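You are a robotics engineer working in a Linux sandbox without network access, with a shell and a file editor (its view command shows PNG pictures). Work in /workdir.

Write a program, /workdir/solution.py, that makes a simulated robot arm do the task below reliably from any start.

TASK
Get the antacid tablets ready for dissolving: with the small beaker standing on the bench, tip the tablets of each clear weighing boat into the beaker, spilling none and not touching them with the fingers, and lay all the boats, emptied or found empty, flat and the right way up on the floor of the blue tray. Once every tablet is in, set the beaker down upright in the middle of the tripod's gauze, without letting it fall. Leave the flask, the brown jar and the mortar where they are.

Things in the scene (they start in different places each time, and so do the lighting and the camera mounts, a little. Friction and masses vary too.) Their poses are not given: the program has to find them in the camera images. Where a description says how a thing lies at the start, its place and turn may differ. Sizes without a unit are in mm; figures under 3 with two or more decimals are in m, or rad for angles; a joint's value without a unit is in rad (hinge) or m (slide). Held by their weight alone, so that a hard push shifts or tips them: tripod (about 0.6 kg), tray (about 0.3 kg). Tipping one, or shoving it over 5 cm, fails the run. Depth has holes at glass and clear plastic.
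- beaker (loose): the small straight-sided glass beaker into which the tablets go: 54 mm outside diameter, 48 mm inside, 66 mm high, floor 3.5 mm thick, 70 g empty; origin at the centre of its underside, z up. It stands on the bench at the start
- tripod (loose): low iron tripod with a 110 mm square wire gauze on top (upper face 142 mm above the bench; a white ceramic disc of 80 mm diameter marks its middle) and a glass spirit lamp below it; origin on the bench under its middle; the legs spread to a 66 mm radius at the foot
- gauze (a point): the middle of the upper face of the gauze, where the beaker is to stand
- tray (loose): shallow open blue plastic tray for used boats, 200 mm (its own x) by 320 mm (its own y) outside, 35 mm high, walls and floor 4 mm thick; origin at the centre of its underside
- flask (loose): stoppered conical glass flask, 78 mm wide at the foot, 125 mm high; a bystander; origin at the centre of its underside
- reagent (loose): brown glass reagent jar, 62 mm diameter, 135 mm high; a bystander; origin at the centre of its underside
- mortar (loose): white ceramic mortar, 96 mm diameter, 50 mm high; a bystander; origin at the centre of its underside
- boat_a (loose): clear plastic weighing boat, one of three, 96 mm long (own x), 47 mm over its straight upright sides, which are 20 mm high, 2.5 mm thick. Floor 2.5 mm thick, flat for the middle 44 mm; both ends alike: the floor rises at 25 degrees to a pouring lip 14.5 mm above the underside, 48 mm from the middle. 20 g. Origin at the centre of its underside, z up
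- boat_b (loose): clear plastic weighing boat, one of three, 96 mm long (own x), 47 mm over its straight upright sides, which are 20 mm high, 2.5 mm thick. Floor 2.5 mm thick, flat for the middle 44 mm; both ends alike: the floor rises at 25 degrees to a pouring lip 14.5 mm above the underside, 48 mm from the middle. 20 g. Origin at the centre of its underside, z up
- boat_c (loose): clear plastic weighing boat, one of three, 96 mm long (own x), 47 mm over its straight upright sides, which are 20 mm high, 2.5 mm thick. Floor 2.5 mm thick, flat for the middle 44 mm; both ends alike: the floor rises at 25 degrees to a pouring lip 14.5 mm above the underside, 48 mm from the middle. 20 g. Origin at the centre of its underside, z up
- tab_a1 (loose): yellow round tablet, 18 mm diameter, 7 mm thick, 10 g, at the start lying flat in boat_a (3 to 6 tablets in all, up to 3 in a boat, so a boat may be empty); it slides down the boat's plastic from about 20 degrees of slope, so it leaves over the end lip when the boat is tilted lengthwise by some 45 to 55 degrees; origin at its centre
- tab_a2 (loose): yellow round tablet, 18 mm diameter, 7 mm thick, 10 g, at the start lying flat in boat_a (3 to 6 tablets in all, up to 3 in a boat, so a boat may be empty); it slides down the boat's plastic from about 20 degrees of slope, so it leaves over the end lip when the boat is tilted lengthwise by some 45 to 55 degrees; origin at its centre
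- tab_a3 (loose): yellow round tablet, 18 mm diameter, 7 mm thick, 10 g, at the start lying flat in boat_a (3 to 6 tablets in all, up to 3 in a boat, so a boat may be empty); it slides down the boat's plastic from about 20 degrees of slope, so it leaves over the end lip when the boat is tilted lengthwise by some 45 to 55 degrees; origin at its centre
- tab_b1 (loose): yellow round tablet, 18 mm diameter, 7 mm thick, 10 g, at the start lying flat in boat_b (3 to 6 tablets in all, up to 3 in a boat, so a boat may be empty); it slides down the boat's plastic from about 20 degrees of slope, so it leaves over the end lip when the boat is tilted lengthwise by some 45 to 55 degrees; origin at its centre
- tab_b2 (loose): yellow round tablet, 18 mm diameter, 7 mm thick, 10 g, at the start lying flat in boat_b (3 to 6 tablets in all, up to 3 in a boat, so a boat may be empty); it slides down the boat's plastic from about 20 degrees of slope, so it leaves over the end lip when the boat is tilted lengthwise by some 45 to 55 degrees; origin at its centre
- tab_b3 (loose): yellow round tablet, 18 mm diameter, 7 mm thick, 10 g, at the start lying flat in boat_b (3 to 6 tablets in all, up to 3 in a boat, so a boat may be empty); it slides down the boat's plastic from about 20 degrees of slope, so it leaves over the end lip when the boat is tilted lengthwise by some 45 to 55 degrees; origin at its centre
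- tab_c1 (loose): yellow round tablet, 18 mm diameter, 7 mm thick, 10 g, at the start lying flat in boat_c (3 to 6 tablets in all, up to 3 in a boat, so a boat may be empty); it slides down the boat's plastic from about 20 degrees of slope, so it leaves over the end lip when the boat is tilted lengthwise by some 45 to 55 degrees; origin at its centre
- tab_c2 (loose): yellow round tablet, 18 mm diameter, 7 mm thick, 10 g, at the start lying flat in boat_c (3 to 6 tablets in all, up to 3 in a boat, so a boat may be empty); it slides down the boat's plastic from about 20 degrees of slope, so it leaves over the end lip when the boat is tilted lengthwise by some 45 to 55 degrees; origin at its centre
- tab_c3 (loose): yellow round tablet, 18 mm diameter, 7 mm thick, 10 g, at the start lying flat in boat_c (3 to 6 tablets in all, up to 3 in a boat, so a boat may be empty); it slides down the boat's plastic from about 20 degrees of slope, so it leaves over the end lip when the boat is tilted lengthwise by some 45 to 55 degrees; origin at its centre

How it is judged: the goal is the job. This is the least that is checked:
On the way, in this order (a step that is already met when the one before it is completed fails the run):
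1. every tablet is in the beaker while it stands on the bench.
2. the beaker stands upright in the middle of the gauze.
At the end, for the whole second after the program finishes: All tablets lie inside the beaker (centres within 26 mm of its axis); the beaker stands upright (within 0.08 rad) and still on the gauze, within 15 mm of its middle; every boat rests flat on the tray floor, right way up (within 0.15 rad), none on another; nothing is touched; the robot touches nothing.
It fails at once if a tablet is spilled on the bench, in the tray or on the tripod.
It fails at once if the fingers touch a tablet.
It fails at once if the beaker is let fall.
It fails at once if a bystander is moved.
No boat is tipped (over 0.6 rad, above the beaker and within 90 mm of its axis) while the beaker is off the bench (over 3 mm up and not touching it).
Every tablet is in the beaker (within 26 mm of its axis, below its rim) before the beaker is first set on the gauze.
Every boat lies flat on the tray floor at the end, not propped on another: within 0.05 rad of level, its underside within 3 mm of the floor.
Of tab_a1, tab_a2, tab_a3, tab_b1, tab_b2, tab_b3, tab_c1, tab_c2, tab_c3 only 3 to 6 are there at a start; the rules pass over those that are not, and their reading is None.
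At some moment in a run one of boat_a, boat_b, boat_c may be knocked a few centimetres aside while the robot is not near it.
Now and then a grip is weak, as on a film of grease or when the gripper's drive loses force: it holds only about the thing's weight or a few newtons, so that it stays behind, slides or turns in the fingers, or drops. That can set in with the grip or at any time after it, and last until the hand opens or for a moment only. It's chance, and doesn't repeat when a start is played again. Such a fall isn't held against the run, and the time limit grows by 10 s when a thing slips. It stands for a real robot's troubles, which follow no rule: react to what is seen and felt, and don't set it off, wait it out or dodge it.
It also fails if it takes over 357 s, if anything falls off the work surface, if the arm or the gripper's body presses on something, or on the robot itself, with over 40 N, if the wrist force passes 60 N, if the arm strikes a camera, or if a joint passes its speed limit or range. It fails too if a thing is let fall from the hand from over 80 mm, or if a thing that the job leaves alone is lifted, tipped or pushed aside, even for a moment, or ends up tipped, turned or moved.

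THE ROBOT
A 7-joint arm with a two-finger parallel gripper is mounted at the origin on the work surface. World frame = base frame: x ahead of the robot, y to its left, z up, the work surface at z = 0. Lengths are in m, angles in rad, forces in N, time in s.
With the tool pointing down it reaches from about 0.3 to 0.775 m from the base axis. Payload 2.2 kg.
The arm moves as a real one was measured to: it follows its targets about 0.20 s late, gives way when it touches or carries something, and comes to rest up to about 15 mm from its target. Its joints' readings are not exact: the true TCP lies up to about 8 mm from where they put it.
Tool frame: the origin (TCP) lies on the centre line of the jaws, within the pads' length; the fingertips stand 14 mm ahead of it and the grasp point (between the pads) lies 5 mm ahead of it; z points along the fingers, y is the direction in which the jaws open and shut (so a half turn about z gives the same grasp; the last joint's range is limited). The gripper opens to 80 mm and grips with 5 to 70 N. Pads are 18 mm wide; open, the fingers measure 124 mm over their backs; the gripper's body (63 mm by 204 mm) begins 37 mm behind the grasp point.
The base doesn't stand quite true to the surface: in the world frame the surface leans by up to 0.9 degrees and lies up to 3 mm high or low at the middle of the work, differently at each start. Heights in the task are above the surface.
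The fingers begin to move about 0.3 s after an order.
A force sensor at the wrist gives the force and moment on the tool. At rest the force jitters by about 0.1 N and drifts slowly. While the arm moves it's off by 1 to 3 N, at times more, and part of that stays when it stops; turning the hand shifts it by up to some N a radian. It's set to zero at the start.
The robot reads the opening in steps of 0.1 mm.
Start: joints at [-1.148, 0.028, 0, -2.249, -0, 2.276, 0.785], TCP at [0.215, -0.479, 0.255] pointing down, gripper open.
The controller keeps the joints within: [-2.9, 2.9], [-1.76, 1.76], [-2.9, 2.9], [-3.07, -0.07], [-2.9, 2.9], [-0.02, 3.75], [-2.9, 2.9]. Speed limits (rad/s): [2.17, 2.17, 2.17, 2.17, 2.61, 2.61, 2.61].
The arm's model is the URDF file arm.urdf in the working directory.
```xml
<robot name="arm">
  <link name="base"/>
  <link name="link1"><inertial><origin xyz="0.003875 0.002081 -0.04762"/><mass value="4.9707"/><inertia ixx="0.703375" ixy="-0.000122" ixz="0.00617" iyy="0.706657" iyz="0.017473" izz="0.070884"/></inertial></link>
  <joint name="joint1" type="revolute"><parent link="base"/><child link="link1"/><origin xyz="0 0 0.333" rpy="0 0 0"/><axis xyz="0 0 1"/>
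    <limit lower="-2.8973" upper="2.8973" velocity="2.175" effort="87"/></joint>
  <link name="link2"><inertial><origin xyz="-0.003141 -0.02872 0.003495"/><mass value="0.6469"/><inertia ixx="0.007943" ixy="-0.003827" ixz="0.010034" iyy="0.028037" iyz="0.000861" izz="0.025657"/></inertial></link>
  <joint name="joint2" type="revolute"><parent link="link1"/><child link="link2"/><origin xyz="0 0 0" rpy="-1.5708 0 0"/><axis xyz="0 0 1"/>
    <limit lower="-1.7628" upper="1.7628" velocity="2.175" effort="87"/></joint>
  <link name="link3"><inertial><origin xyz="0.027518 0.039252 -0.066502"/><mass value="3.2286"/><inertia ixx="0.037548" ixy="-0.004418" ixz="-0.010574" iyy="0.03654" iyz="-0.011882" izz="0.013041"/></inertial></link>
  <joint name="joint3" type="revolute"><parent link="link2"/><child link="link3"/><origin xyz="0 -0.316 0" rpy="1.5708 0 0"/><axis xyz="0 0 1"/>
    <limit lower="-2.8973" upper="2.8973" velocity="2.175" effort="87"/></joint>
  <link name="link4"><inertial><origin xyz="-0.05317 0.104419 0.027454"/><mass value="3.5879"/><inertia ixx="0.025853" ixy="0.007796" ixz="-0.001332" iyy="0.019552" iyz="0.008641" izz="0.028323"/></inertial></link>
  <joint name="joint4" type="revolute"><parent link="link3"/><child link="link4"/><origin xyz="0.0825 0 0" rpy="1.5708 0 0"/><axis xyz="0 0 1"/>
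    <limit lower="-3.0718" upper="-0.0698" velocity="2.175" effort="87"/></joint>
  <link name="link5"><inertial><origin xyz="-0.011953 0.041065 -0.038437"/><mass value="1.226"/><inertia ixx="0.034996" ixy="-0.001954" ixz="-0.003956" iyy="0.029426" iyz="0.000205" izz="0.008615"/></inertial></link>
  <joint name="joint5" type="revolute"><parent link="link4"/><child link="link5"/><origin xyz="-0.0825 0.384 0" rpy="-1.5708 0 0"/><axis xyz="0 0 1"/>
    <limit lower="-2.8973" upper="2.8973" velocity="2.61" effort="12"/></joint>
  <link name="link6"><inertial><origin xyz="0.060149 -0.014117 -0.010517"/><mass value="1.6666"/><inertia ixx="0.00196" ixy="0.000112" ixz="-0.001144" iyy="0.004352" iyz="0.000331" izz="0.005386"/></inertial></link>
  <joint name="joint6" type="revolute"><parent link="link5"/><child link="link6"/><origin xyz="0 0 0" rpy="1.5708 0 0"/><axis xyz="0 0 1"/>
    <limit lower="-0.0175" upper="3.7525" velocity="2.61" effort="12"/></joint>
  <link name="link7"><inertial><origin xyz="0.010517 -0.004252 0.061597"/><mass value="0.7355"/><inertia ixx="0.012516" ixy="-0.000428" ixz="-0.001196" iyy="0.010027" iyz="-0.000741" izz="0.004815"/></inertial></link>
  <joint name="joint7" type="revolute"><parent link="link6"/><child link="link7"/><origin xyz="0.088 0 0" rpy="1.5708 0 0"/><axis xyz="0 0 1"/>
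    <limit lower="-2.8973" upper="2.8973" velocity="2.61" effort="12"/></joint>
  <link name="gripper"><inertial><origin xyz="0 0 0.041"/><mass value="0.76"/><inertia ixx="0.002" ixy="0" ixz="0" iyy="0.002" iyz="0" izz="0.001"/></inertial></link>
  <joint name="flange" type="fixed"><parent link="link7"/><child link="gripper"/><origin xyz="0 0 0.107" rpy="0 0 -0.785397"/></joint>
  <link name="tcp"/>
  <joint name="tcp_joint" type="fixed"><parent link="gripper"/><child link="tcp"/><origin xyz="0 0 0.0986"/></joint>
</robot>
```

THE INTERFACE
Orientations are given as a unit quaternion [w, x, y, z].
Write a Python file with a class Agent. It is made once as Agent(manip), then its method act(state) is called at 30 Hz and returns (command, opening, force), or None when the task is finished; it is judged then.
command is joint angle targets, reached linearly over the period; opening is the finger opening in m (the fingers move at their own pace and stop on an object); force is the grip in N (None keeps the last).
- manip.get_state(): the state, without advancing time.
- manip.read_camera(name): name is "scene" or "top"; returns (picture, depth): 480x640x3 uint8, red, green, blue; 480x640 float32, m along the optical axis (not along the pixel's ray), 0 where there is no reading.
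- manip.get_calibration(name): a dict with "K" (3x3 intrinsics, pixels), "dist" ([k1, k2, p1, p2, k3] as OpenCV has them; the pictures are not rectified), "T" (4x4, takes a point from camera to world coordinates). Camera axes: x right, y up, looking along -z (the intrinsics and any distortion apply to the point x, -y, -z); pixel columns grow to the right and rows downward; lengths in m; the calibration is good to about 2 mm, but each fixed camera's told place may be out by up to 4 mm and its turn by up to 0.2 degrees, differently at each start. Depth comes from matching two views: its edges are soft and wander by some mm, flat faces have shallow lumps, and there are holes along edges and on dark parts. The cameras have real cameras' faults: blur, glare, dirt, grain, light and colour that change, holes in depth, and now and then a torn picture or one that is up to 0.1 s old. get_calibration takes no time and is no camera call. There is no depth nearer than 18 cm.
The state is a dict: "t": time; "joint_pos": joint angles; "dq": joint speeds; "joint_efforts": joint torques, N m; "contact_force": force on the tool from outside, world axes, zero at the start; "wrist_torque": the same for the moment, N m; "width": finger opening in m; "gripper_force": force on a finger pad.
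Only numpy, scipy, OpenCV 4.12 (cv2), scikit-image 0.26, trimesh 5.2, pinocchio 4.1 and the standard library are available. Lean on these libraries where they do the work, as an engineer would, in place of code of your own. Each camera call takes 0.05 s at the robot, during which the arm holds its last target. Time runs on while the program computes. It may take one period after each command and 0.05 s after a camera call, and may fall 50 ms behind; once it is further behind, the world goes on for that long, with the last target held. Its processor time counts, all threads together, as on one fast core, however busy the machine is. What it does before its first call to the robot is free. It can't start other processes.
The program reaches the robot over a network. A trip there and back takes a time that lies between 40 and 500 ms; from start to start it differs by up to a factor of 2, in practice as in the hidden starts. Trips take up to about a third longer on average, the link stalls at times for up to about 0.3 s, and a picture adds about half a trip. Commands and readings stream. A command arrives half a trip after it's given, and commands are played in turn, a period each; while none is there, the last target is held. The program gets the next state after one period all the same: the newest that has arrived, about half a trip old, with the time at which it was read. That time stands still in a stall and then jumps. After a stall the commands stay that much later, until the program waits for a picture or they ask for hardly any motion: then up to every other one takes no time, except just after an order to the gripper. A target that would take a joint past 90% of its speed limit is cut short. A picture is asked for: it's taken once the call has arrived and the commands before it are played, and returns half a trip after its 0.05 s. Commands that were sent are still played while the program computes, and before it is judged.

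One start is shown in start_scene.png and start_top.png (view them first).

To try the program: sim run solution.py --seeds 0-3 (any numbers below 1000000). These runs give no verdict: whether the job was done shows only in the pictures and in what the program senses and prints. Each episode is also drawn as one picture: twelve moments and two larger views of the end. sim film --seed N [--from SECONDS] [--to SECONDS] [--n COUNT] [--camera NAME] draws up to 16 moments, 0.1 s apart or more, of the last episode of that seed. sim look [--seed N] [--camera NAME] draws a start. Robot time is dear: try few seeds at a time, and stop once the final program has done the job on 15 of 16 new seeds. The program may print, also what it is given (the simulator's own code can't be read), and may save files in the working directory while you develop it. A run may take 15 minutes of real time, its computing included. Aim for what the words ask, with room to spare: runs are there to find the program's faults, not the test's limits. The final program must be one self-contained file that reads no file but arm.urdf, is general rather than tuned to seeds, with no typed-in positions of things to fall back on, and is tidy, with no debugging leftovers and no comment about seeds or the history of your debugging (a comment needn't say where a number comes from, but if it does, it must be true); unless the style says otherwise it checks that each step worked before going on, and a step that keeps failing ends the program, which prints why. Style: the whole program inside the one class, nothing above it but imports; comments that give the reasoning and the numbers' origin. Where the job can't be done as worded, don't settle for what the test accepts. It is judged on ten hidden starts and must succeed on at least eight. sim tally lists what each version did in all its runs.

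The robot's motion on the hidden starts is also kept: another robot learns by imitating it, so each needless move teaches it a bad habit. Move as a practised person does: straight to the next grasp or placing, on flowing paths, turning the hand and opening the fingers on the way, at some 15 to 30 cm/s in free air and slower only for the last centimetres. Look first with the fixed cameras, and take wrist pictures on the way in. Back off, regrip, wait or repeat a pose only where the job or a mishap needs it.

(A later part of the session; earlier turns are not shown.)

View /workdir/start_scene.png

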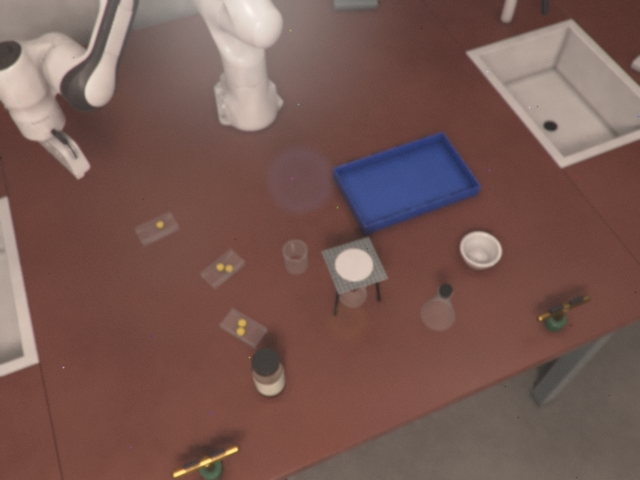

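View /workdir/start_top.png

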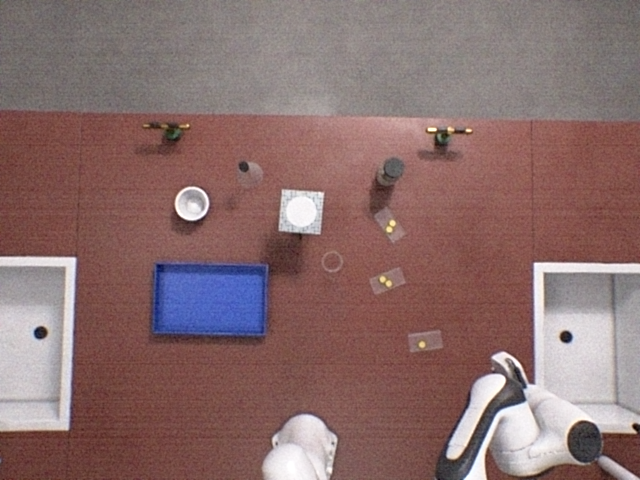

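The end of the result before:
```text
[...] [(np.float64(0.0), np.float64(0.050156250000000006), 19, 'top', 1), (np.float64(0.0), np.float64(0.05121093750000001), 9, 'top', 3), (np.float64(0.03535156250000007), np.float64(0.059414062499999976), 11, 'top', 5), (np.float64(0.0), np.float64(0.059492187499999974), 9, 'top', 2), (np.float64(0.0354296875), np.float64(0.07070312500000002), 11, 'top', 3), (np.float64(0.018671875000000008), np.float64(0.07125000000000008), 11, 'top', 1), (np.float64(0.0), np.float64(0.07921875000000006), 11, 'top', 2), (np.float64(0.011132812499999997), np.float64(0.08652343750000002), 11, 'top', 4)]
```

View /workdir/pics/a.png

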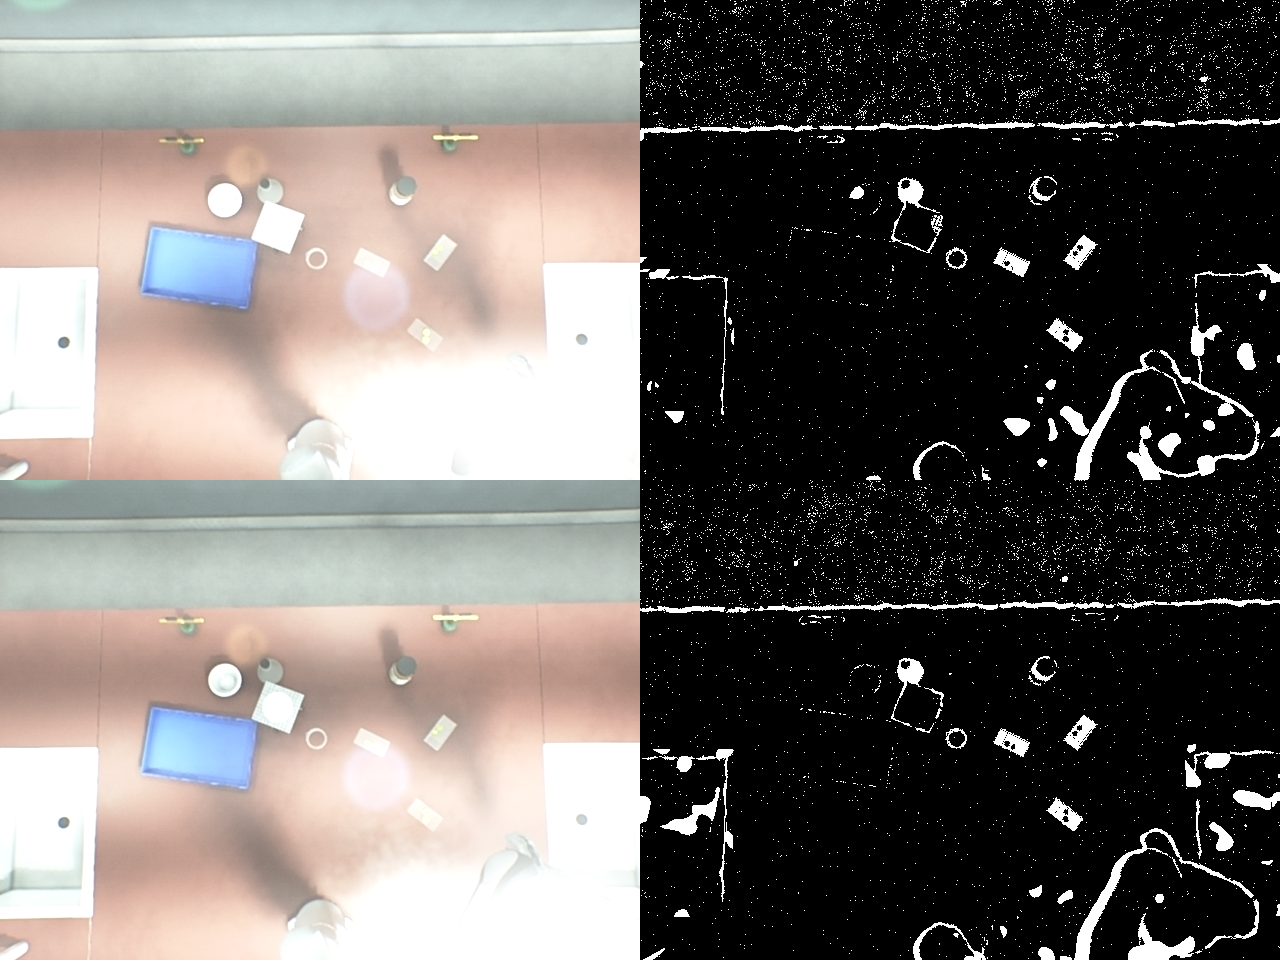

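```bash
cd /workdir; cat > dev/p_job.py <<'E'
    # ------------------------------------------------------------------ the grip

    def grip_trouble(self):
        """What the fingers tell of a failing grip. (Grease they can't tell; the cameras must.)"""
        if self.held is None:
            return None
        if self.state["width"] < self.held.width - 0.008:
            return "the load slipped out of the fingers"
        if self.state["gripper_force"] < 0.3 * self.force and not self.held.committed:
            return "the grip has gone weak"
        return None

    def confirm_grip(self, width, slack=0.004):
        """Wait until the fingers have stopped, and check that they stopped on the thing."""
        widths = []

        def stopped():
            widths.append((self.state["t"], self.state["width"]))
            earlier = [w for t, w in widths if t < self.state["t"] - 0.06]
            squeezing = self.state["gripper_force"] > 0.5 * self.force or self.state["width"] < width + slack
            return squeezing and earlier and abs(earlier[-1] - self.state["width"]) < 0.0003
        yield from self.wait(2.5, stopped)
        if abs(self.state["width"] - width) > slack:
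            raise self.Mishap(f"the fingers closed to {1000 * self.state['width']:.0f} mm")
        if not (yield from self.wait(0.2, lambda: self.state["gripper_force"] > 0.5 * self.force)):
            raise self.Mishap("the grip is weak")

    def take(self, T, sign, boat=None):
        """Note the grip on a thing that stood at T. The jaws have centred it; in the other
        directions it sits wherever the arm came to rest."""
        self.held = self.hold(self.measured(), T, sign, boat)
        self.held.T[1, 3] = 0
        return self.held

    def sink(self, legs, down, doubt=0.007, drop=0.03):
        """Follow the legs, then sink to the pose down, and on by the doubt about it, until something
        is felt. A load that has slid in the fingers may touch as much as drop too early."""
        forces = []

        def touched():
            # The sensor is off by some N after a move, so a touch is a rise over the last moments.
            height = self.where()[2, 3] - down[2]
            if height > drop:
                return False
            forces.append(self.state["contact_force"][2])
            rise = 3.0 if height < doubt else 5.0
            return len(forces) > 3 and min(forces[-2:]) > np.median(forces[-24:]) + rise
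        last = [(self.moved(down, [0, 0, -doubt - 0.002]), self.TOUCH)]
        legs = legs + [(self.moved(down, [0, 0, drop]), self.FAST), (self.moved(down, [0, 0, doubt]), 0.08)] + last
        for _ in range(3):
            if not ((yield from self.move(legs, touched)) or (yield from self.wait(0.8, touched))):
                break
            # A real touch stops the arm and lasts; a blip of the sensor doesn't.
            unloaded = np.median(forces[-24:])
            yield from self.wait(1.0, self.still)
            if self.state["contact_force"][2] > unloaded + 2.0:
                return True
            legs = last
        return False

    def set_down(self, legs, down, drop=0.03):
        """Stand the load at the pose down and order the fingers open. If nothing is felt, the hand is
        by then 9 mm past the mark: the load is standing, and has slid up in a weak grip."""
        felt = yield from self.sink(legs, down, drop=drop)
        self.note("set", felt, self.measured() - down)
        self.opening = self.held.width + 0.016
        self.held = None
        # Take the load off the arm's springs, or the hand would lurch down as it lets go.
        yield from self.move([(self.moved(self.x, [0, 0, max(0, self.where()[2, 3] - self.x[2])]), self.FAST)])

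    def await_release(self):
        if not (yield from self.wait(2.5, lambda: self.state["width"] > self.opening - 0.004)):
            raise RuntimeError("the fingers don't open")

    def open_when_clear(self):
        """Open fully on the way, once the fingers are above the tray's wall. Never ends a move."""
        if self.x[2] > 0.05:
            self.opening = self.OPEN
        return False

    def correct_offset(self, change):
        """The hand has turned out to be this far from where it was thought to be."""
        self.offset = self.offset + change
        self.x = self.moved(self.x, change)

    # ------------------------------------------------------------------ keeping track

    def survey(self):
        """Find everything from the start pose. False if something can't be made out."""
        self.setup_cameras()
        shots = {name: self.grab(name, 2) for name in self.cams}

        def views():
            return [self.view(name, *shot) for name, shot in shots.items()]
        self.level_bench(shots)
        self.shift_cameras(self.coarse_gap(views()))
        seen = views()
        self.gauze, gauze_fit = self.find_gauze(seen)
        self.tray, tray_fit = self.find_tray(seen)
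        self.bystanders = self.find_bystanders(seen)
        boats = self.find_boats(seen)
        beaker, beaker_fit = self.find_beaker(seen, boats)
        if min(len(boats), len(self.bystanders)) < 3 or min(gauze_fit, tray_fit) < 0.3 or beaker_fit < 0.45:
            return False
        # What the cameras still disagree by, measured on the two boats nearest the beaker.
        things = [(self.beaker_parts, beaker)] + [(self.boat_parts, T) for T in boats]
        gaps = []
        for T in sorted(boats, key=lambda T: np.linalg.norm((T - beaker)[:2, 3]))[:2]:
            others = [thing for thing in things if thing[1] is not T]
            top, scene = (self.fit_standing([v], self.boat_parts, T, others)[0] for v in seen)
            gaps.append((scene - top)[:2, 3])
        self.shift_cameras(np.mean(gaps, 0))
        seen = views()
        self.beaker = self.fit_standing(seen, self.beaker_parts, beaker, things[1:], turns=False)[0]
        self.boats = [SimpleNamespace(T=T, loaded=self.has_tablets(seen, T) is not False, sure=True)
                      for T in boats]
        self.map_fixtures()
        return True

    def known_things(self, without):
        """All that could be mistaken for the boat (or, given None, the beaker) being looked for.
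        The hand is padded for its uncertain place."""
        hand = np.array([self.box(centre, np.add(half, 0.003))
                         for centre, half in self.hand_boxes(self.state["width"])])
        things = [(self.boat_parts, b.T) for b in self.boats if b is not without] + [(hand, self.where())]
        return things + ([] if without is None else [(self.beaker_parts, self.beaker)])

    def check_boats(self, views, target=None):
        """Refit the target and any boat just put down, and see that the others lie where they were.
        Boats out of sight are passed over. False if one is gone from its place."""
        for boat in self.boats:
            others = self.known_things(boat)
            clues = [self.evidence(v, self.boat_parts, boat.T, others) for v in views]
            if self.shown(clues, self.boat_parts, boat.T) < (0.25 if boat is target else 0.5):
                continue
            if boat is target or not boat.sure or self.overlap(clues, self.boat_parts, boat.T) < 0.65:
                T, quality = self.fit_standing(views, self.boat_parts, boat.T, others)
                self.note("check", quality, (T - boat.T)[:2, 3])
                if quality < 0.62:
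                    return False
                tablets = self.has_tablets(views, T) if self.in_tray(T[:3, 3]) else None
                boat.T, boat.sure, boat.loaded = T, True, boat.loaded if tablets is None else tablets
        return True

    def check_beaker(self, views):
        """Follow the beaker if it has been nudged. False if it shows plainly and is not there."""
        others = self.known_things(None)
        clues = [self.evidence(v, self.beaker_parts, self.beaker, others) for v in views]
        if self.shown(clues, self.beaker_parts, self.beaker) < 0.4:
            return True
        T, quality = self.fit_standing(views, self.beaker_parts, self.beaker, others, turns=False)
        self.note("beaker", quality, (T - self.beaker)[:2, 3])
        # Up to 3 mm is within the error of one partial view; the survey's figure is better.
        if quality > 0.45 and np.linalg.norm((T - self.beaker)[:2, 3]) > 0.003:
            self.beaker, self.pours = T, {}
        return quality > 0.45

    def search(self, views):
        """Search the whole bench for the boats, after a knock or a drop. A boat whose last place is
        hidden is taken to be there still. False unless that accounts for all three."""
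        found = self.find_boats(views, [(self.beaker_parts, self.beaker)])
        missing = list(self.boats)
        pairs = []
        while found:
            boat, k = min(itertools.product(missing, range(len(found))),
                          key=lambda pair: np.linalg.norm((pair[0].T - found[pair[1]])[:2, 3]))
            missing = [b for b in missing if b is not boat]
            pairs.append((boat, found.pop(k)))
        for boat in missing:
            clues = [self.evidence(v, self.boat_parts, boat.T, self.known_things(boat)) for v in views]
            if not boat.sure or self.shown(clues, self.boat_parts, boat.T) > 0.5:
                return False
        for boat, T in pairs:
            tablets = self.has_tablets(views, T)
            boat.T, boat.sure, boat.loaded = T, True, boat.loaded if tablets is None else tablets
        return True

    def in_place(self, boat):
        """Empty, on the tray's floor short of its walls, and overlapping no other boat."""
        rim = self.carry_points(boat.T, self.boat_rim)
        inside = (np.abs(self.carry_points(np.linalg.inv(self.tray), rim)[:, :2]) < [0.1, 0.16]).all()
        apart = all((np.abs(self.carry_points(np.linalg.inv(b.T), rim)[:, :2]) > [0.045, 0.02]).any(1).all()
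                    for b in self.boats if b is not boat)
        return inside and apart and not boat.loaded

    def on_gauze(self):
        return self.beaker[2, 3] > self.GAUZE_Z / 2

    def measure_hold(self, held):
        """Find the held boat's lip with the cameras that found the beaker, so that neither the
        arm's error nor the cameras' own comes between the two."""
        for frames in (1, 2):
            views = self.look(frames=frames)
            self.state = self.manip.get_state()
            hand = self.where()
            T = hand @ held.T
            clues = [self.evidence(v, self.boat_parts, T, self.known_things(held.boat), pad=16) for v in views]
            # The joints know the height gained since the grasp to about 2 mm, hence its stiffness.
            shift, quality = self.fit(clues, self.boat_parts, lambda x: T @ self.pose(x), [0.001] * 3,
                                      blurs=(4, 2, 1), stiffness=np.array([0.02, 0.02, 0.12]))
            self.note("hold", quality, shift, views, clues, T, T @ self.pose(shift))
            if quality > 0.58 and (np.abs(shift) < [0.016, 0.014, 0.005]).all():
                break
        else:
            raise self.Mishap("the boat has shifted in the fingers")
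        # Part of the shift is the hand's own offset, which won't turn with the boat as it pours.
        # The jaws centred the boat, so across it the offset shows in full; along it, only as far
        # as the hand has turned since the grasp. A Kalman update shares the shift out.
        along, across = T[:2, 0], T[:2, 1]
        H = np.array([along - self.heading(held.grasp[3])[:2] * held.sign, across])
        P = self.offset_cov + np.eye(2) * 0.001 ** 2
        gain = P @ H.T @ np.linalg.inv(H @ P @ H.T + np.diag([0.0025, 0.001]) ** 2)
        self.offset_cov = P - gain @ H @ P
        self.correct_offset(np.r_[gain @ shift[:2], 0])
        self.note("offset", self.offset)
        held.T = np.linalg.inv(self.where()) @ T @ self.pose(shift)
        if not self.check_beaker(views):
            raise self.Mishap("the beaker is not where it was")

    # ------------------------------------------------------------------ the job

    def go_to_hover(self, hover):
        """Leave the last thing and fly to the next, opening the fingers on the way."""
        yield from self.await_release()
        obstacles = self.obstacles()
        legs = self.departure(obstacles)
        legs += self.fast(self.route(legs[-1][0], hover, obstacles, self.OPEN))
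        yield from self.move(legs, self.open_when_clear)
        self.opening = self.OPEN

    def last_look(self, camera, target=None):
        """One picture on the way in, since a boat may have been knocked; two if it raises doubts."""
        views = self.look([camera])
        if not self.check_boats(views, target):
            views += self.look([name for name in self.cams if name != camera])
            if not (self.check_boats(views, target) or self.search(views)):
                raise self.Mishap("a boat is not where it was")
        return views

    def close_on_boat(self, boat, grasp):
        """Go in and close the fingers. False if the boat has moved so far that it needs a new plan."""
        yield from self.go_to_hover(grasp.hover.x)
        before = boat.T
        self.last_look(grasp.hover.camera, boat)
        shift = boat.T @ np.linalg.inv(before)
        rim = self.carry_points(before, self.boat_rim)
        if np.linalg.norm(self.carry_points(shift, rim) - rim, axis=1).max() > 0.008:
            self.report("the boat has moved")
            return False
        grasp.T = shift @ grasp.T
        grasp.x = np.r_[self.carry_points(shift, grasp.x[:3]), grasp.x[3] + self.yaw_of(shift), grasp.x[4]]
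        entry = grasp.hover.entry
        legs = [(entry, self.FAST), (self.gentle(grasp.x, entry), 0.2)]
        if self.bench_felt or entry[2] - grasp.x[2] < 0.06:
            yield from self.move(legs + [(grasp.x, 0.06)], closing=True)
            return True
        # The first time, let the fingertips brush the bench. That gives the hand's true height,
        # which the cameras can't, and so the height of every boat in the fingers.
        touch = grasp.x.copy()
        touch[2] = grasp.T[2, 3] + 0.009 * (np.cos(touch[4]) + abs(np.sin(touch[4])))
        if (yield from self.sink(legs[:1], touch, doubt=0.011, drop=0.028)):
            error = touch[2] - self.where()[2, 3]
            self.note("touch", error * 1000)
            if abs(error) > 0.012:
                raise self.Mishap("a finger came down on something")
            self.correct_offset([0, 0, error])
            self.bench_felt = True
        yield from self.move([(grasp.x, 0.06)], closing=True)
        return True

    def pull_out(self, boat, grasp):
        """Slide a hemmed-in boat along the bench to where it can be grasped."""
        self.force = 8.0  # light, so that the boat can't shove what it meets as it swings
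        if (yield from self.close_on_boat(boat, grasp)):
            yield from self.confirm_grip(self.BOAT_WIDTH + 0.008, slack=0.014)
            boat.T, boat.sure = grasp.after, False
            yield from self.move([(self.moved(grasp.end, [0, 0, 0.002]), self.NEAR)])
            self.opening = self.OPEN
            yield
            self.report("pulled a boat clear")

    def pour(self, held, yaw, obstacles):
        """Carry the boat to the beaker and sight it. Returns the legs that tip it out and come away."""
        legs = self.departure(obstacles)
        start = self.pour_poses(held, yaw)[0]
        yield from self.move(legs + self.fast(self.route(legs[-1][0], start, obstacles, held.width, held)))
        self.measure_hold(held)
        xs = self.pour_poses(held, yaw)
        # Degrees a second: slow where the tablets leave, so that they drop rather than fly, and
        # slowest at the end, which gives the last of them time to go.
        rates = [32] * 6 + [20] * 6 + [10]
        return [(x, np.radians(rate) / self.TURN) for x, rate in zip(xs[1:], rates)] + [
            (self.moved(xs[9], [0, 0, 0.018]), 0.18)]

    def clear_boat(self, boat, grasp):
        """Pick a boat up, pour it if it holds tablets, and lay it in the tray."""
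        self.force = self.GRIP
        if not (yield from self.close_on_boat(boat, grasp)):
            return
        x, q = (grasp.pour.x, grasp.pour.q) if boat.loaded else (self.x, self.q)
        spot = self.choose_spot(self.hold(grasp.x, grasp.T, grasp.sign, boat), x, q, self.tray_spots(boat))
        if spot is None:
            raise RuntimeError("there is no room in the tray")
        boat.sure = False
        yield from self.confirm_grip(self.BOAT_WIDTH)
        held = self.take(grasp.T, grasp.sign, boat)
        obstacles = self.obstacles(boat)
        legs = (yield from self.pour(held, grasp.pour.yaw, obstacles)) if boat.loaded else self.departure(obstacles)
        down = self.hand_for(held, [0, 0, 0], spot.place, spot.yaw)
        above = self.way_out(down, obstacles, held.width, held)
        legs += self.fast(self.route(legs[-1][0], above, obstacles, held.width, held))
        yield from self.set_down(legs, down)
        boat.T, boat.loaded = self.flat(spot.place, spot.yaw), False
        self.report("laid a boat in the tray")

    def next_boat(self, waiting):
        """Deal with one boat: the nearest that can be grasped, or else free one that can't."""
        waiting = sorted(waiting, key=lambda b: np.linalg.norm(b.T[:2, 3] - self.x[:2]))
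        for choose, deal in ((self.choose_grasp, self.clear_boat), (self.choose_pull, self.pull_out)):
            for boat in waiting:
                grasp = choose(boat, self.x, self.q)
                if grasp is not None:
                    self.note("plan", grasp)
                    yield from deal(boat, grasp)
                    return
        raise RuntimeError("the hand can't get at a boat without striking something")

    def place_beaker(self):
        """Put the beaker on the gauze, unless the look on the way in shows more to be done first."""
        self.force = self.GRIP
        grasp = self.choose_beaker_grasp(self.x, self.q)
        self.note("plan", grasp)
        entry = self.moved(grasp.x, -0.07 * self.hand(grasp.x)[:3, 2])
        yield from self.go_to_hover(entry)
        before = self.beaker
        views = self.look()
        if not (self.check_boats(views) or self.search(views)) or not self.check_beaker(views):
            raise self.Mishap("something is not where it was")
        if self.stray_tablet(views):
            raise RuntimeError("a tablet lies outside the beaker, and the fingers may not touch it")
        shift = (self.beaker - before)[:3, 3]
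        if not all(map(self.in_place, self.boats)) or np.linalg.norm(shift) > 0.008:
            return
        x = self.moved(grasp.x, shift)
        yield from self.move([(self.gentle(x, entry), 0.15), (x, 0.06)], closing=True)
        yield from self.confirm_grip(self.BEAKER_WIDTH)
        held = self.take(self.beaker, 1)
        obstacles = self.obstacles(beaker=False)
        down = self.hand_for(held, [0, 0, 0], self.gauze[:3, 3], grasp.yaw)
        # 35 mm over the gauze clears it even if the beaker has slid to the very fingertips.
        over = self.moved(down, [0, 0, 0.035])
        legs = self.departure(obstacles)
        if not self.on_gauze():
            legs += self.fast(self.route(legs[-1][0], over, obstacles, held.width, held, room=0.03))
        yield from self.set_down(legs, down)
        self.beaker = self.gauze.copy()
        yield from self.await_release()
        self.opening = self.OPEN
        yield from self.move(self.departure(self.obstacles(beaker=False)))
        views = self.look()
        if not self.check_beaker(views) or not self.check_boats(views):
            raise self.Mishap("the end is not as it should be")
        self.report("set the beaker on the gauze")

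    def put_back(self):
        """Stand the load somewhere safe close by, so that it can be gripped afresh."""
        held = self.held
        held.committed = True
        obstacles = self.obstacles(held.boat, beaker=held.boat is not None)
        level = np.r_[self.x[:4], held.level]
        legs = [(self.x, self.FAST)]
        if abs(self.x[4] - held.level) > 0.1:
            level[2] += 0.015
            legs = [(level, self.NEAR)]
        spots = self.spots_nearby(held, level)
        if held.boat is None and level[2] > self.GAUZE_Z + self.BEAKER_GRIP_Z:
            spots.append((0, self.gauze[:3, 3], level[3]))
        spot = self.choose_spot(held, self.x, self.q, spots)
        if spot is None:
            raise RuntimeError("there is nowhere to put the load down")
        down = self.hand_for(held, [0, 0, 0], spot.place, spot.yaw)
        drop = np.clip(level[2] - down[2], 0.008, 0.04)
        if np.linalg.norm((down - level)[:2]) > 0.01:
            legs += [(x, 0.2) for x in self.route(level, self.moved(down, [0, 0, 0.045]), obstacles, held.width, held)]
        yield from self.set_down(legs, down, drop)
        return self.flat(spot.place, spot.yaw)

    def recover(self):
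        """Empty the hand, draw back, and find everything again."""
        yield from self.wait(1.0, self.still)
        held = self.held
        if held is not None:
            T = self.flat((self.where() @ held.T)[:3, 3] * [1, 1, 0], self.x[3])
            if self.state["width"] > held.width - 0.008:
                T = yield from self.put_back()
            if held.boat is None:
                self.beaker = T
            else:
                held.boat.T = T
        self.held = None
        self.opening = self.OPEN
        yield from self.await_release()
        yield from self.move(self.departure(self.obstacles(beaker=False)))
        for aside in (False, True, False):
            if aside:
                yield from self.go_to_hover(self.home)
            views = self.look(frames=2)
            if self.search(views) and (self.check_beaker(views) or self.refind_beaker(views)):
                if self.stray_tablet(views):
                    raise RuntimeError("a tablet has been spilled, and the fingers may not touch it")
                return
        raise RuntimeError("a boat or the beaker is not to be found standing upright")

    def refind_beaker(self, views):
        on_gauze = self.fit_standing(views, self.beaker_parts, self.gauze, turns=False)
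        T, quality = max(on_gauze, self.find_beaker(views, [b.T for b in self.boats]), key=lambda fit: fit[1])
        if quality > 0.55:
            self.beaker, self.pours = T, {}
        return quality > 0.55

    def note(self, *what):
        pass

    def job(self):
        if not any(self.survey() for _ in range(3)):
            raise RuntimeError("not everything can be made out in the pictures")
        self.x = self.home = self.measured()
        self.report(f"{sum(boat.loaded for boat in self.boats)} of the 3 boats hold tablets")
        upset = False
        # Four rounds do the job when all goes well.
        for _ in range(16):
            try:
                if upset:
                    upset = False
                    yield from self.recover()
                waiting = [boat for boat in self.boats if not self.in_place(boat)]
                if waiting and self.on_gauze() and any(boat.loaded for boat in waiting):
                    raise RuntimeError("a boat still holds a tablet, but the beaker is on the gauze")
                if waiting:
                    yield from self.next_boat(waiting)
                elif self.on_gauze() and np.linalg.norm((self.beaker - self.gauze)[:2, 3]) < 0.01:
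                    self.report("done")
                    return
                else:
                    yield from self.place_beaker()
            except self.Mishap as why:
                self.report(str(why))
                upset = True
        raise RuntimeError("steps keep failing")
E
python3 - <<'E'
import sys;sys.path.insert(0,'dev');from ed import *
s=open('solution.py').read();k=s.index("    # ------------------------------------------------------------------ the grip")
open('solution.py','w').write(s[:k]+open('dev/p_job.py').read())
edit("        self.build_shapes()\n        self.setup_cameras()\n","        self.build_shapes()\n",
"self.offset_cov = np.eye(2) * 0.005 ** 2","self.offset_cov = np.eye(2) * 0.004 ** 2\n        self.bench_felt = False",
"        self.boats = []\n","        self.x = np.zeros(5)  # the hand pose now aimed at; self.q holds its joint angles\n        self.boats = []\n        self.pours = {}  # pours already weighed up, while the beaker stays put\n",
"0.0155, 0.048","0.015, 0.048","0.012, 0.006","0.012, 0.007",
"def find_boats(self, views, count):","def find_boats(self, views, others=()):",
"Poses of up to count level","Poses of up to three level",
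"""        for place, radius in self.bystanders + [(self.gauze[:3, 3], 0.05)]:
            score[self.near(place, radius + 0.015)] = 0
        others = [] if self.beaker is None else [(self.beaker_parts, self.beaker)]
        found = []
        for _ in range(count + 2):
            place, cell = self.peak(score)
            if len(found) == count or""","""        for place, radius, _ in self.bystanders + [(self.gauze[:3, 3], 0.05, None)]:
            score[self.near(place, radius + 0.015)] = 0
        found = []
        for _ in range(6):
            place, cell = self.peak(score)
            if len(found) == 3 or""",
"others = others + [(self.boat_parts, T)]","others = [*others, (self.boat_parts, T)]",
"""        keep_out = self.bystanders + [(T[:3, 3], 0.025) for T in boats + [self.gauze]]
        for place, radius in keep_out:""","""        for place, radius, _ in self.bystanders + [(T[:3, 3], 0.025, None) for T in boats + [self.gauze]]:""",
"""            if score[cell] < 0.15:
                raise RuntimeError("a bystander is not to be seen, so no path is safe")
            free &= ~self.near(place, radius + 0.01)
            found.append((place, radius, height))""","""            if score[cell] > 0.15:
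                free &= ~self.near(place, radius + 0.01)
                found.append((place, radius, height))""",
"def map_fixtures(self, bystanders):","def map_fixtures(self):","for place, r, h in bystanders]","for place, r, h in self.bystanders]",
"""        blind = self.grow(~hole & (view.depth[crop] < nearest - 0.015), 4)
""","""        blind = self.grow(~hole & (view.depth[crop] < nearest - 0.015), 3)
        blind[:, :-3] |= blind[:, 3:].copy()  # the fringe is wider on the left
""",
"half=half, width=2 * half[1], grasp=x)","half=half, width=2 * half[1], grasp=x, committed=False)",
"def route(self, start, goal, obstacles, opening, held=None):","def route(self, start, goal, obstacles, opening, held=None, room=0.02):",
"opening, held) - 0.003, 0.02)","opening, held) - 0.003, room)",
"""np.min([np.full(len(xs), 0.02)] + [
                room + 0.15 * np.linalg.norm(xs[:, :3] - end[:3], axis=1)
                for room, end in zip""","""np.min([np.full(len(xs), room)] + [
                there + 0.15 * np.linalg.norm(xs[:, :3] - end[:3], axis=1)
                for there, end in zip""",
"(0.002, 0.012, 0.022, 0.032), (0, 10, 20))","(0.002, 0.012, 0.022, 0.032), (12, 20) if boat.loaded else (0, 12, 20))",
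"(0.05, 0.1), (0.1, 0.1)):","(0.05, 0.1), (0.1, 0.1), (0.14, 0.14)):",
"g.pour = self.choose_pour(self.hold(g.x, g.T, g.sign, boat), g.x, g.q)","g.pour = self.choose_pour(g, boat)",
"    def still(self):",'''    def measured(self):
        """The hand pose that the joints report."""
        T = self.where()
        yaw = self.x[3] + self.wrap(np.arctan2(T[0, 1], -T[1, 1]) - self.x[3])
        return np.r_[T[:3, 3], yaw, np.arctan2(-T[2, 0], -T[2, 2])]

    def still(self):''',
"""            yield
            trouble = self.grip_trouble()""","""            yield
            trouble = self.grip_trouble()""",
"""        if self.state["gripper_force"] < 0.3 * self.force and not self.held.committed:""",
"""        # Once tablets are on the move, or the load is on its way down, it is safer to go on.
        if abs(self.x[4] - self.held.level) > np.radians(25) or self.held.committed:
            self.held.committed = True
        elif self.state["gripper_force"] < 0.3 * self.force:""",
"    def fit_standing(",'''    def stray_tablet(self, views):
        """Whether both cameras see a small yellow disc at the same spot, outside the boats and the beaker."""
        r = np.hypot(*self.kernel_axes(0.02))
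        score = np.min([self.contrast(self.plan_view(v, v.rgb[..., 1] - v.rgb[..., 2], 0.008), r < 0.007,
                                      (r > 0.014) & (r < 0.02)) for v in views], 0)
        score[self.grid[..., 0] > 0.78] = 0  # out of reach, where the brass taps are
        for T in [self.beaker] + [boat.T for boat in self.boats]:
            score[self.near(T[:3, 3], 0.045)] = 0
        self.note("stray", score.max())
        return score.max() > 35

    def fit_standing(''',
)
method('arrived','')
method('departure','''
    def departure(self, obstacles):
        """Legs that take the hand clear of where it is, if it is down among things."""
        over_gauze = np.linalg.norm(self.x[:2] - self.gauze[:2, 3]) < 0.04
        if self.x[2] > 0.06 + self.GAUZE_Z * over_gauze:
            return [(self.x, self.FAST)]
        out = self.way_out(self.x, obstacles, self.state["width"], self.held)
        return [(self.gentle(self.x, out), self.NEAR), (out, self.FAST)]
''')
method('bench_spots','''
    def spots_nearby(self, held, x):
        """Spots on the bench around the hand, the nearer the cheaper; for an empty boat, the tray too."""
        T = self.hand(x) @ held.T
        spots = []
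        for dx, dy in itertools.product(np.arange(-7, 8) * 0.03, repeat=2):
            place = np.array([T[0, 3] + dx, T[1, 3] + dy, 0])
            bare = not self.in_tray(place, 0.06) and np.linalg.norm((place - self.gauze[:3, 3])[:2]) > 0.1
            if bare and (np.abs(place - self.MIDDLE)[:2] < [0.25, 0.52]).all():
                spots.append((20 * np.hypot(dx, dy), place, x[3] + (held.sign < 0) * np.pi))
        if held.boat is not None and not held.boat.loaded:
            spots += self.tray_spots(held.boat)
        return spots
''')
method('in_tray','''
    def in_tray(self, place, beyond=0.0):
        return (np.abs(self.carry_points(np.linalg.inv(self.tray), place)[:2]) - beyond < [0.1, 0.16]).all()
''')
method('choose_pour','''
    def weigh_pour(self, held, yaw):
        """The cost of pouring with the hand at a yaw, or None if the hand or the arm doesn't fit."""
        xs = self.pour_poses(held, yaw)
        room = self.clearance(xs[[0, 5, 9, -1]], self.obstacles(held.boat, beaker=False), held.width, held).min()
        there = self.reach_from_above(self.home, xs[0], self.home_q) if room > 0.004 else None
        tilting = None if there is None else self.reach(xs[[0, 7, -1]], there[-1])
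        if tilting is None:
            return None
        front = self.carry_points(self.hand(xs[0]) @ held.T, self.boat_rim[self.boat_rim[:, 0] > 0.02])
        shares = self.sight(front, xs[0], there[-1])
        cost = (120 * max(0, 0.02 - room) + 6 * max(0, 0.8 - shares["scene"]) + 2 * max(0, 0.6 - shares["top"])
                + self.effort(there[-2:]) + 0.5 * self.effort(tilting))
        return SimpleNamespace(cost=cost, yaw=yaw, x=xs[0], q=there[-1], room=room, shares=shares)

    def choose_pour(self, grasp, boat):
        """The best way to pour from a grasp. Facing the scene camera shows the lip best."""
        held = self.hold(grasp.x, grasp.T, grasp.sign, boat)
        place = self.beaker[:3, 3]
        to_camera = self.cams["scene"].T[:3, 3] - place
        options = []
        for turn in np.radians(np.arange(-140, 141, 20)):
            lip = np.arctan2(to_camera[1], to_camera[0]) + turn
            for yaw in self.hand_yaws(lip + (held.sign < 0) * np.pi, place):
                options.append((0.35 * turn ** 2 + 0.3 * abs(yaw - grasp.x[3]), yaw))
        best = None
        for cost, yaw in sorted(options):
            if best is not None and cost > best.cost - 0.2:
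                break
            key = grasp.back, grasp.lean, grasp.sign, yaw
            if key not in self.pours:
                self.pours[key] = self.weigh_pour(held, yaw)
            pour = self.pours[key]
            if pour is not None and (best is None or cost + pour.cost < best.cost):
                best = SimpleNamespace(**{**vars(pour), "cost": cost + pour.cost})
        return best
''')
edit("        self.x = self.home = self.measured()\n","        self.x = self.home = self.measured()\n        self.home_q = self.q\n",
"best.cost - 0.5 - 0.9 * boat.loaded","best.cost - 0.5 - 0.6 * boat.loaded",
"""        legs += self.fast(self.route(legs[-1][0], above, obstacles, held.width, held))
        yield from self.set_down(legs, down)
        boat.T, boat.loaded = self.flat(spot.place, spot.yaw), False""","""        legs += self.fast(self.route(legs[-1][0], above, obstacles, held.width, held))
        yield from self.set_down(legs, down)
        boat.T, boat.loaded = self.flat(spot.place, spot.yaw), False""")
edit("""    def measure_hold(s,h):
        return np.zeros(4),1
        yield""","""    def measure_hold(s,h): pass
    def stray_tablet(s,v): return False""","if 'in the tray' not in t or 'room' in t: s.out.append(t)","if not any(w in t for w in('laid','hold tab','set the')): s.out.append(t)",fn='dev/off.py')
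E
OMP_NUM_THREADS=1 python3 dev/off.py
```

```text
Traceback (most recent call last):
  File "/workdir/dev/off.py", line 31, in <module>
    t=time.process_time();r=a.act(st);ts.append(time.process_time()-t)
                            ~~~~~^^^^
  File "/workdir/solution.py", line 88, in act
    next(self.steps)
    ~~~~^^^^^^^^^^^^
  File "/workdir/solution.py", line 1479, in job
    yield from self.recover()
  File "/workdir/solution.py", line 1451, in recover
    if self.search(views) and (self.check_beaker(views) or self.refind_beaker(views)):
       ~~~~~~~~~~~^^^^^^^
  File "/workdir/solution.py", line 1204, in search
    found = self.find_boats(views, [(self.beaker_parts, self.beaker)])
  File "/workdir/solution.py", line 424, in find_boats
    score[self.near(place, radius + 0.015)] = 0
    ~~~~~^^^^^^^^^^^^^^^^^^^^^^^^^^^^^^^^^^
IndexError: boolean index did not match indexed array along axis 0; size of axis is 4 but size of corresponding boolean axis is 234
```

```bash
cd /workdir; wc -l solution.py; grep -o "def [a-z_]*" solution.py | sort | uniq -d; sed -i 's/dq=np.zeros(7),width=a.w/dq=np.zeros(7),gripper_force=25,width=a.w/' dev/off.py; OMP_NUM_THREADS=1 python3 dev/off.py
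```

```text
1493 solution.py
def place
0 55s cpu [1.06 0.2 ] room 20 65 z142 q5 0.7 q3 0.1 q6 3.0 
      [b12 l12 k0 s1 r40 see0.7 pour53 r24 v1.0] ELL [b12 l12 k0 s1 r30 see0.5 pour53 r24 v1.0] [b2 l0 k0 s-1 r40 see0.8] [beaker 2.9 0.0 r24] done
1 60s cpu [1.01 0.19] room 20 74 z230 q5 0.7 q3 0.1 q6 2.8 
      [b22 l12 k0 s1 r40 see0.8 pour43 r26 v1.0] LLL [b12 l20 k0 s1 r22 see0.5 pour43 r26 v1.0] [b12 l20 k0 s1 r40 see0.5 pour43 r26 v1.0] [beaker 1.8 0.0 r22] done
2 64s cpu [1.23] room 13 33 z169 q5 0.7 q3 0.1 q6 3.2 
      [b22 l12 k0 s1 r40 see0.7 pour27 r21 v1.0] LLL [b22 l12 k0 s1 r40 see1.0 pour27 r21 v1.0] [b33 l15 k-22 s1 r16 see0.1] pulled a boat clear [b22 l12 k0 s1 r40 see1.0 pour27 r21 v1.0] [beaker -0.3 -0.2 r27] done
3 57s cpu [1.01 0.16] room 25 74 z140 q5 1.0 q3 0.1 q6 3.1 
      [b2 l12 k0 s1 r40 see0.9 pour-43 r40 v1.0] LLL [b2 l12 k0 s1 r40 see0.6 pour-63 r40 v1.0] [b2 l12 k0 s1 r40 see0.9 pour-63 r40 v1.0] [beaker -0.3 0.0 r28] done
4 57s cpu [0.82] room 22 64 z133 q5 0.7 q3 0.2 q6 3.1 
      [b2 l12 k0 s1 r40 see0.5 pour-42 r29 v1.0] LLL [b2 l12 k0 s1 r40 see0.7 pour-2 r36 v1.0] [b2 l12 k0 s1 r40 see0.5 pour-42 r29 v1.0] [beaker -0.3 0.0 r40] done
5 56s cpu [0.73 0.43 0.26] room 15 51 z200 q5 0.7 q3 0.1 q6 3.0 
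      [b2 l0 k0 s1 r37 see0.5] ELL [b2 l12 k0 s1 r29 see0.9 pour-24 r19 v1.0] [b22 l20 k0 s-1 r17 see0.5 pour115 r40 v1.0] [beaker -0.3 0.0 r23] done
6 58s cpu [1.03 0.36] room 21 37 z148 q5 0.7 q3 0.1 q6 3.1 
      [b2 l12 k0 s1 r30 see0.7 pour20 r25 v1.0] LLL [b22 l12 k0 s1 r19 see0.9 pour20 r40 v1.0] [b2 l12 k0 s1 r28 see0.8 pour-19 r35 v1.0] [beaker -0.3 0.0 r40] done
7 55s cpu [1.14 0.71] room 22 73 z133 q5 1.2 q3 0.2 q6 3.2 
      [b2 l12 k0 s1 r40 see0.6 pour-40 r28 v1.0] LLL [b2 l12 k0 s1 r22 see0.7 pour-40 r28 v1.0] [b2 l12 k0 s1 r40 see0.5 pour39 r27 v1.0] [beaker -0.3 0.0 r40] done
8 58s cpu [1.03 0.16] room 26 64 z140 q5 0.8 q3 0.2 q6 3.3 
      [b2 l12 k0 s1 r40 see0.7 pour-24 r39 v1.0] LLL [b2 l12 k0 s1 r40 see0.9 pour-24 r39 v1.0] [b2 l12 k0 s1 r40 see1.0 pour-44 r40 v1.0] [beaker -0.3 0.0 r40] done
9 60s cpu [1.   0.37] room 9 64 z200 q5 0.7 q3 0.1 q6 3.1 
      [b2 l12 k0 s1 r40 see0.8 pour0 r21 v1.0] LLL [b2 l12 k0 s1 r40 see0.6 pour0 r21 v1.0] [b2 l12 k0 s1 r34 see0.4 pour40 r30 v1.0] [beaker -0.0 0.0 r36] done
10 56s cpu [0.98] room 29 64 z133 q5 0.7 q3 0.1 q6 3.0 
      [b2 l12 k0 s1 r40 see0.8 pour-23 r27 v1.0] LLL [b2 l12 k0 s1 r40 see0.5 pour-23 r27 v1.0] [b2 l12 k0 s1 r40 see0.8 pour-3 r32 v1.0] [beaker -0.3 0.0 r40] done
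11 60s cpu [1.1  0.22] room 19 58 z230 q5 0.7 q3 0.1 q6 2.9 
      [b12 l12 k0 s1 r40 see0.8 pour36 r18 v1.0] LLL [b12 l12 k0 s1 r40 see0.5 pour36 r18 v1.0] [b12 l12 k0 s1 r40 see0.7 pour36 r18 v1.0] [beaker 0.8 0.0 r22] done
12 62s cpu [0.96 0.25] room 24 42 z200 q5 1.4 q3 0.3 q6 3.2 
      [b32 l12 k0 s1 r40 see0.9 pour-47 r22 v1.0] LLL [b32 l12 k0 s1 r14 see0.8 pour-47 r22 v1.0] [b32 l12 k0 s1 r40 see1.0 pour-47 r22 v1.0] [beaker 2.4 0.4 r25] done
13 54s cpu [0.73 0.41] room 22 66 z155 q5 0.8 q3 1.5 q6 3.2 
      [b2 l0 k0 s1 r11 see0.5] ELL [b32 l12 k0 s1 r8 see1.0 pour25 r40 v1.0] [b2 l12 k0 s1 r40 see0.9 pour45 r28 v1.0] [beaker 2.9 0.0 r40] done
14 57s cpu [0.82 0.28] room 21 72 z200 q5 0.7 q3 0.1 q6 3.1 
      [b12 l12 k0 s1 r40 see0.5 pour-50 r24 v1.0] LLL [b12 l12 k0 s1 r32 see0.9 pour-30 r22 v1.0] [b12 l12 k0 s1 r40 see1.0 pour-30 r22 v1.0] [beaker -0.3 0.0 r26] done
15 53s cpu [0.72 0.19] room 29 71 z133 q5 0.5 q3 0.1 q6 3.2 
      [b2 l0 k0 s1 r14 see1.0] ELL [b2 l12 k0 s1 r40 see1.0 pour-31 r40 v1.0] [b2 l12 k0 s1 r40 see0.6 pour-31 r40 v1.0] [beaker -0.3 0.0 r19] done
16 55s cpu [0.88 0.31] room 20 67 z133 q5 0.7 q3 0.3 q6 3.1 
      [b2 l12 k0 s1 r29 see0.8 pour20 r23 v1.0] LEL [b2 l12 k0 s1 r40 see0.9 pour20 r23 v1.0] [b2 l0 k0 s1 r40 see0.5] [beaker 0.0 0.0 r20] done
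17 58s cpu [1.07] room 15 75 z134 q5 0.8 q3 0.2 q6 3.2 
      [b2 l12 k0 s1 r40 see0.7 pour38 r40 v1.0] LLL [b2 l12 k0 s-1 r17 see0.7 pour138 r40 v1.0] [b2 l12 k0 s1 r40 see0.6 pour-41 r40 v1.0] [beaker -0.3 0.0 r33] done
18 68s cpu [1.18] room 16 23 z200 q5 1.1 q3 0.2 q6 3.1 
      [b22 l12 k0 s-1 r40 see0.9 pour133 r21 v1.0] LLL [b22 l12 k0 s-1 r40 see0.8 pour133 r21 v1.0] [b33 l30 k-22 s1 r17 see0.7] pulled a boat clear [b22 l12 k0 s-1 r40 see0.5 pour133 r21 v1.0] [beaker 2.1 0.4 r26] done
19 60s cpu [0.83 0.25] room 21 95 z134 q5 0.8 q3 0.1 q6 3.1 
      [b2 l12 k0 s1 r40 see0.6 pour29 r40 v1.0] LLL [b2 l12 k0 s1 r32 see0.6 pour29 r40 v1.0] [b2 l12 k0 s1 r40 see0.6 pour29 r40 v1.0] [beaker 2.9 0.0 r40] done
20 58s cpu [0.96 0.42] room 21 76 z147 q5 0.6 q3 0.1 q6 3.3 
      [b2 l12 k0 s1 r40 see0.8 pour-2 r27 v1.0] LLL [b22 l12 k0 s-1 r15 see0.6 pour157 r27 v1.0] [b2 l12 k0 s1 r40 see0.8 pour-2 r27 v1.0] [beaker -0.3 0.0 r30] done
21 55s cpu [0.87 0.26] room 25 72 z140 q5 0.7 q3 0.2 q6 3.2 
      [b12 l12 k0 s1 r40 see0.7 pour-49 r22 v1.0] LLL [b12 l12 k0 s1 r40 see1.0 pour-29 r25 v1.0] [b12 l12 k0 s1 r33 see0.7 pour-49 r22 v1.0] [beaker -0.3 0.0 r27] done
22 52s cpu [1.58] room 19 77 z142 q5 0.8 q3 0.2 q6 3.2 
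      [b12 l12 k0 s1 r40 see1.0 pour38 r24 v1.0] ELL [b12 l12 k0 s1 r17 see0.9 pour38 r24 v1.0] [b2 l0 k0 s1 r40 see0.9] [beaker -0.3 0.0 r40] done
23 67s cpu [1.87] room 16 76 z230 q5 1.2 q3 1.7 q6 3.4 
      [b32 l12 k0 s1 r40 see0.8 pour26 r25 v1.0] LLL [b32 l12 k0 s1 r40 see1.0 pour26 r25 v1.0] [b24 l30 k-22 s1 r17 see0.7] pulled a boat clear [b32 l12 k0 s1 r40 see0.6 pour26 r25 v1.0] [beaker -0.0 -0.4 r22] done
24 52s cpu [0.82 0.16] room 18 64 z140 q5 0.6 q3 0.1 q6 3.2 
      [b2 l12 k0 s1 r25 see0.9 pour-45 r25 v1.0] ELL [b2 l12 k0 s1 r40 see0.7 pour-45 r25 v1.0] [b2 l0 k0 s1 r40 see0.5] [beaker 2.9 0.0 r39] done
25 52s cpu [0.95 0.18] room 29 92 z133 q5 0.5 q3 0.1 q6 3.1 
      [b2 l0 k0 s1 r40 see0.9] LLE [b2 l12 k0 s1 r30 see0.5 pour-25 r40 v1.0] [b2 l12 k0 s1 r40 see0.8 pour-25 r40 v1.0] [beaker -0.3 0.0 r40] done
Traceback (most recent call last):
  File "/workdir/dev/off.py", line 31, in <module>
    t=time.process_time();r=a.act(st);ts.append(time.process_time()-t)
                            ~~~~~^^^^
  File "/workdir/solution.py", line 88, in act
    next(self.steps)
    ~~~~^^^^^^^^^^^^
  File "/workdir/solution.py", line 1479, in job
    yield from self.recover()
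  File "/workdir/solution.py", line 1451, in recover
    if self.search(views) and (self.check_beaker(views) or self.refind_beaker(views)):
       ~~~~~~~~~~~^^^^^^^
  File "/workdir/solution.py", line 1204, in search
    found = self.find_boats(views, [(self.beaker_parts, self.beaker)])
  File "/workdir/solution.py", line 424, in find_boats
    score[self.near(place, radius + 0.015)] = 0
    ~~~~~^^^^^^^^^^^^^^^^^^^^^^^^^^^^^^^^^^
IndexError: boolean index did not match indexed array along axis 0; size of axis is 4 but size of corresponding boolean axis is 234
```

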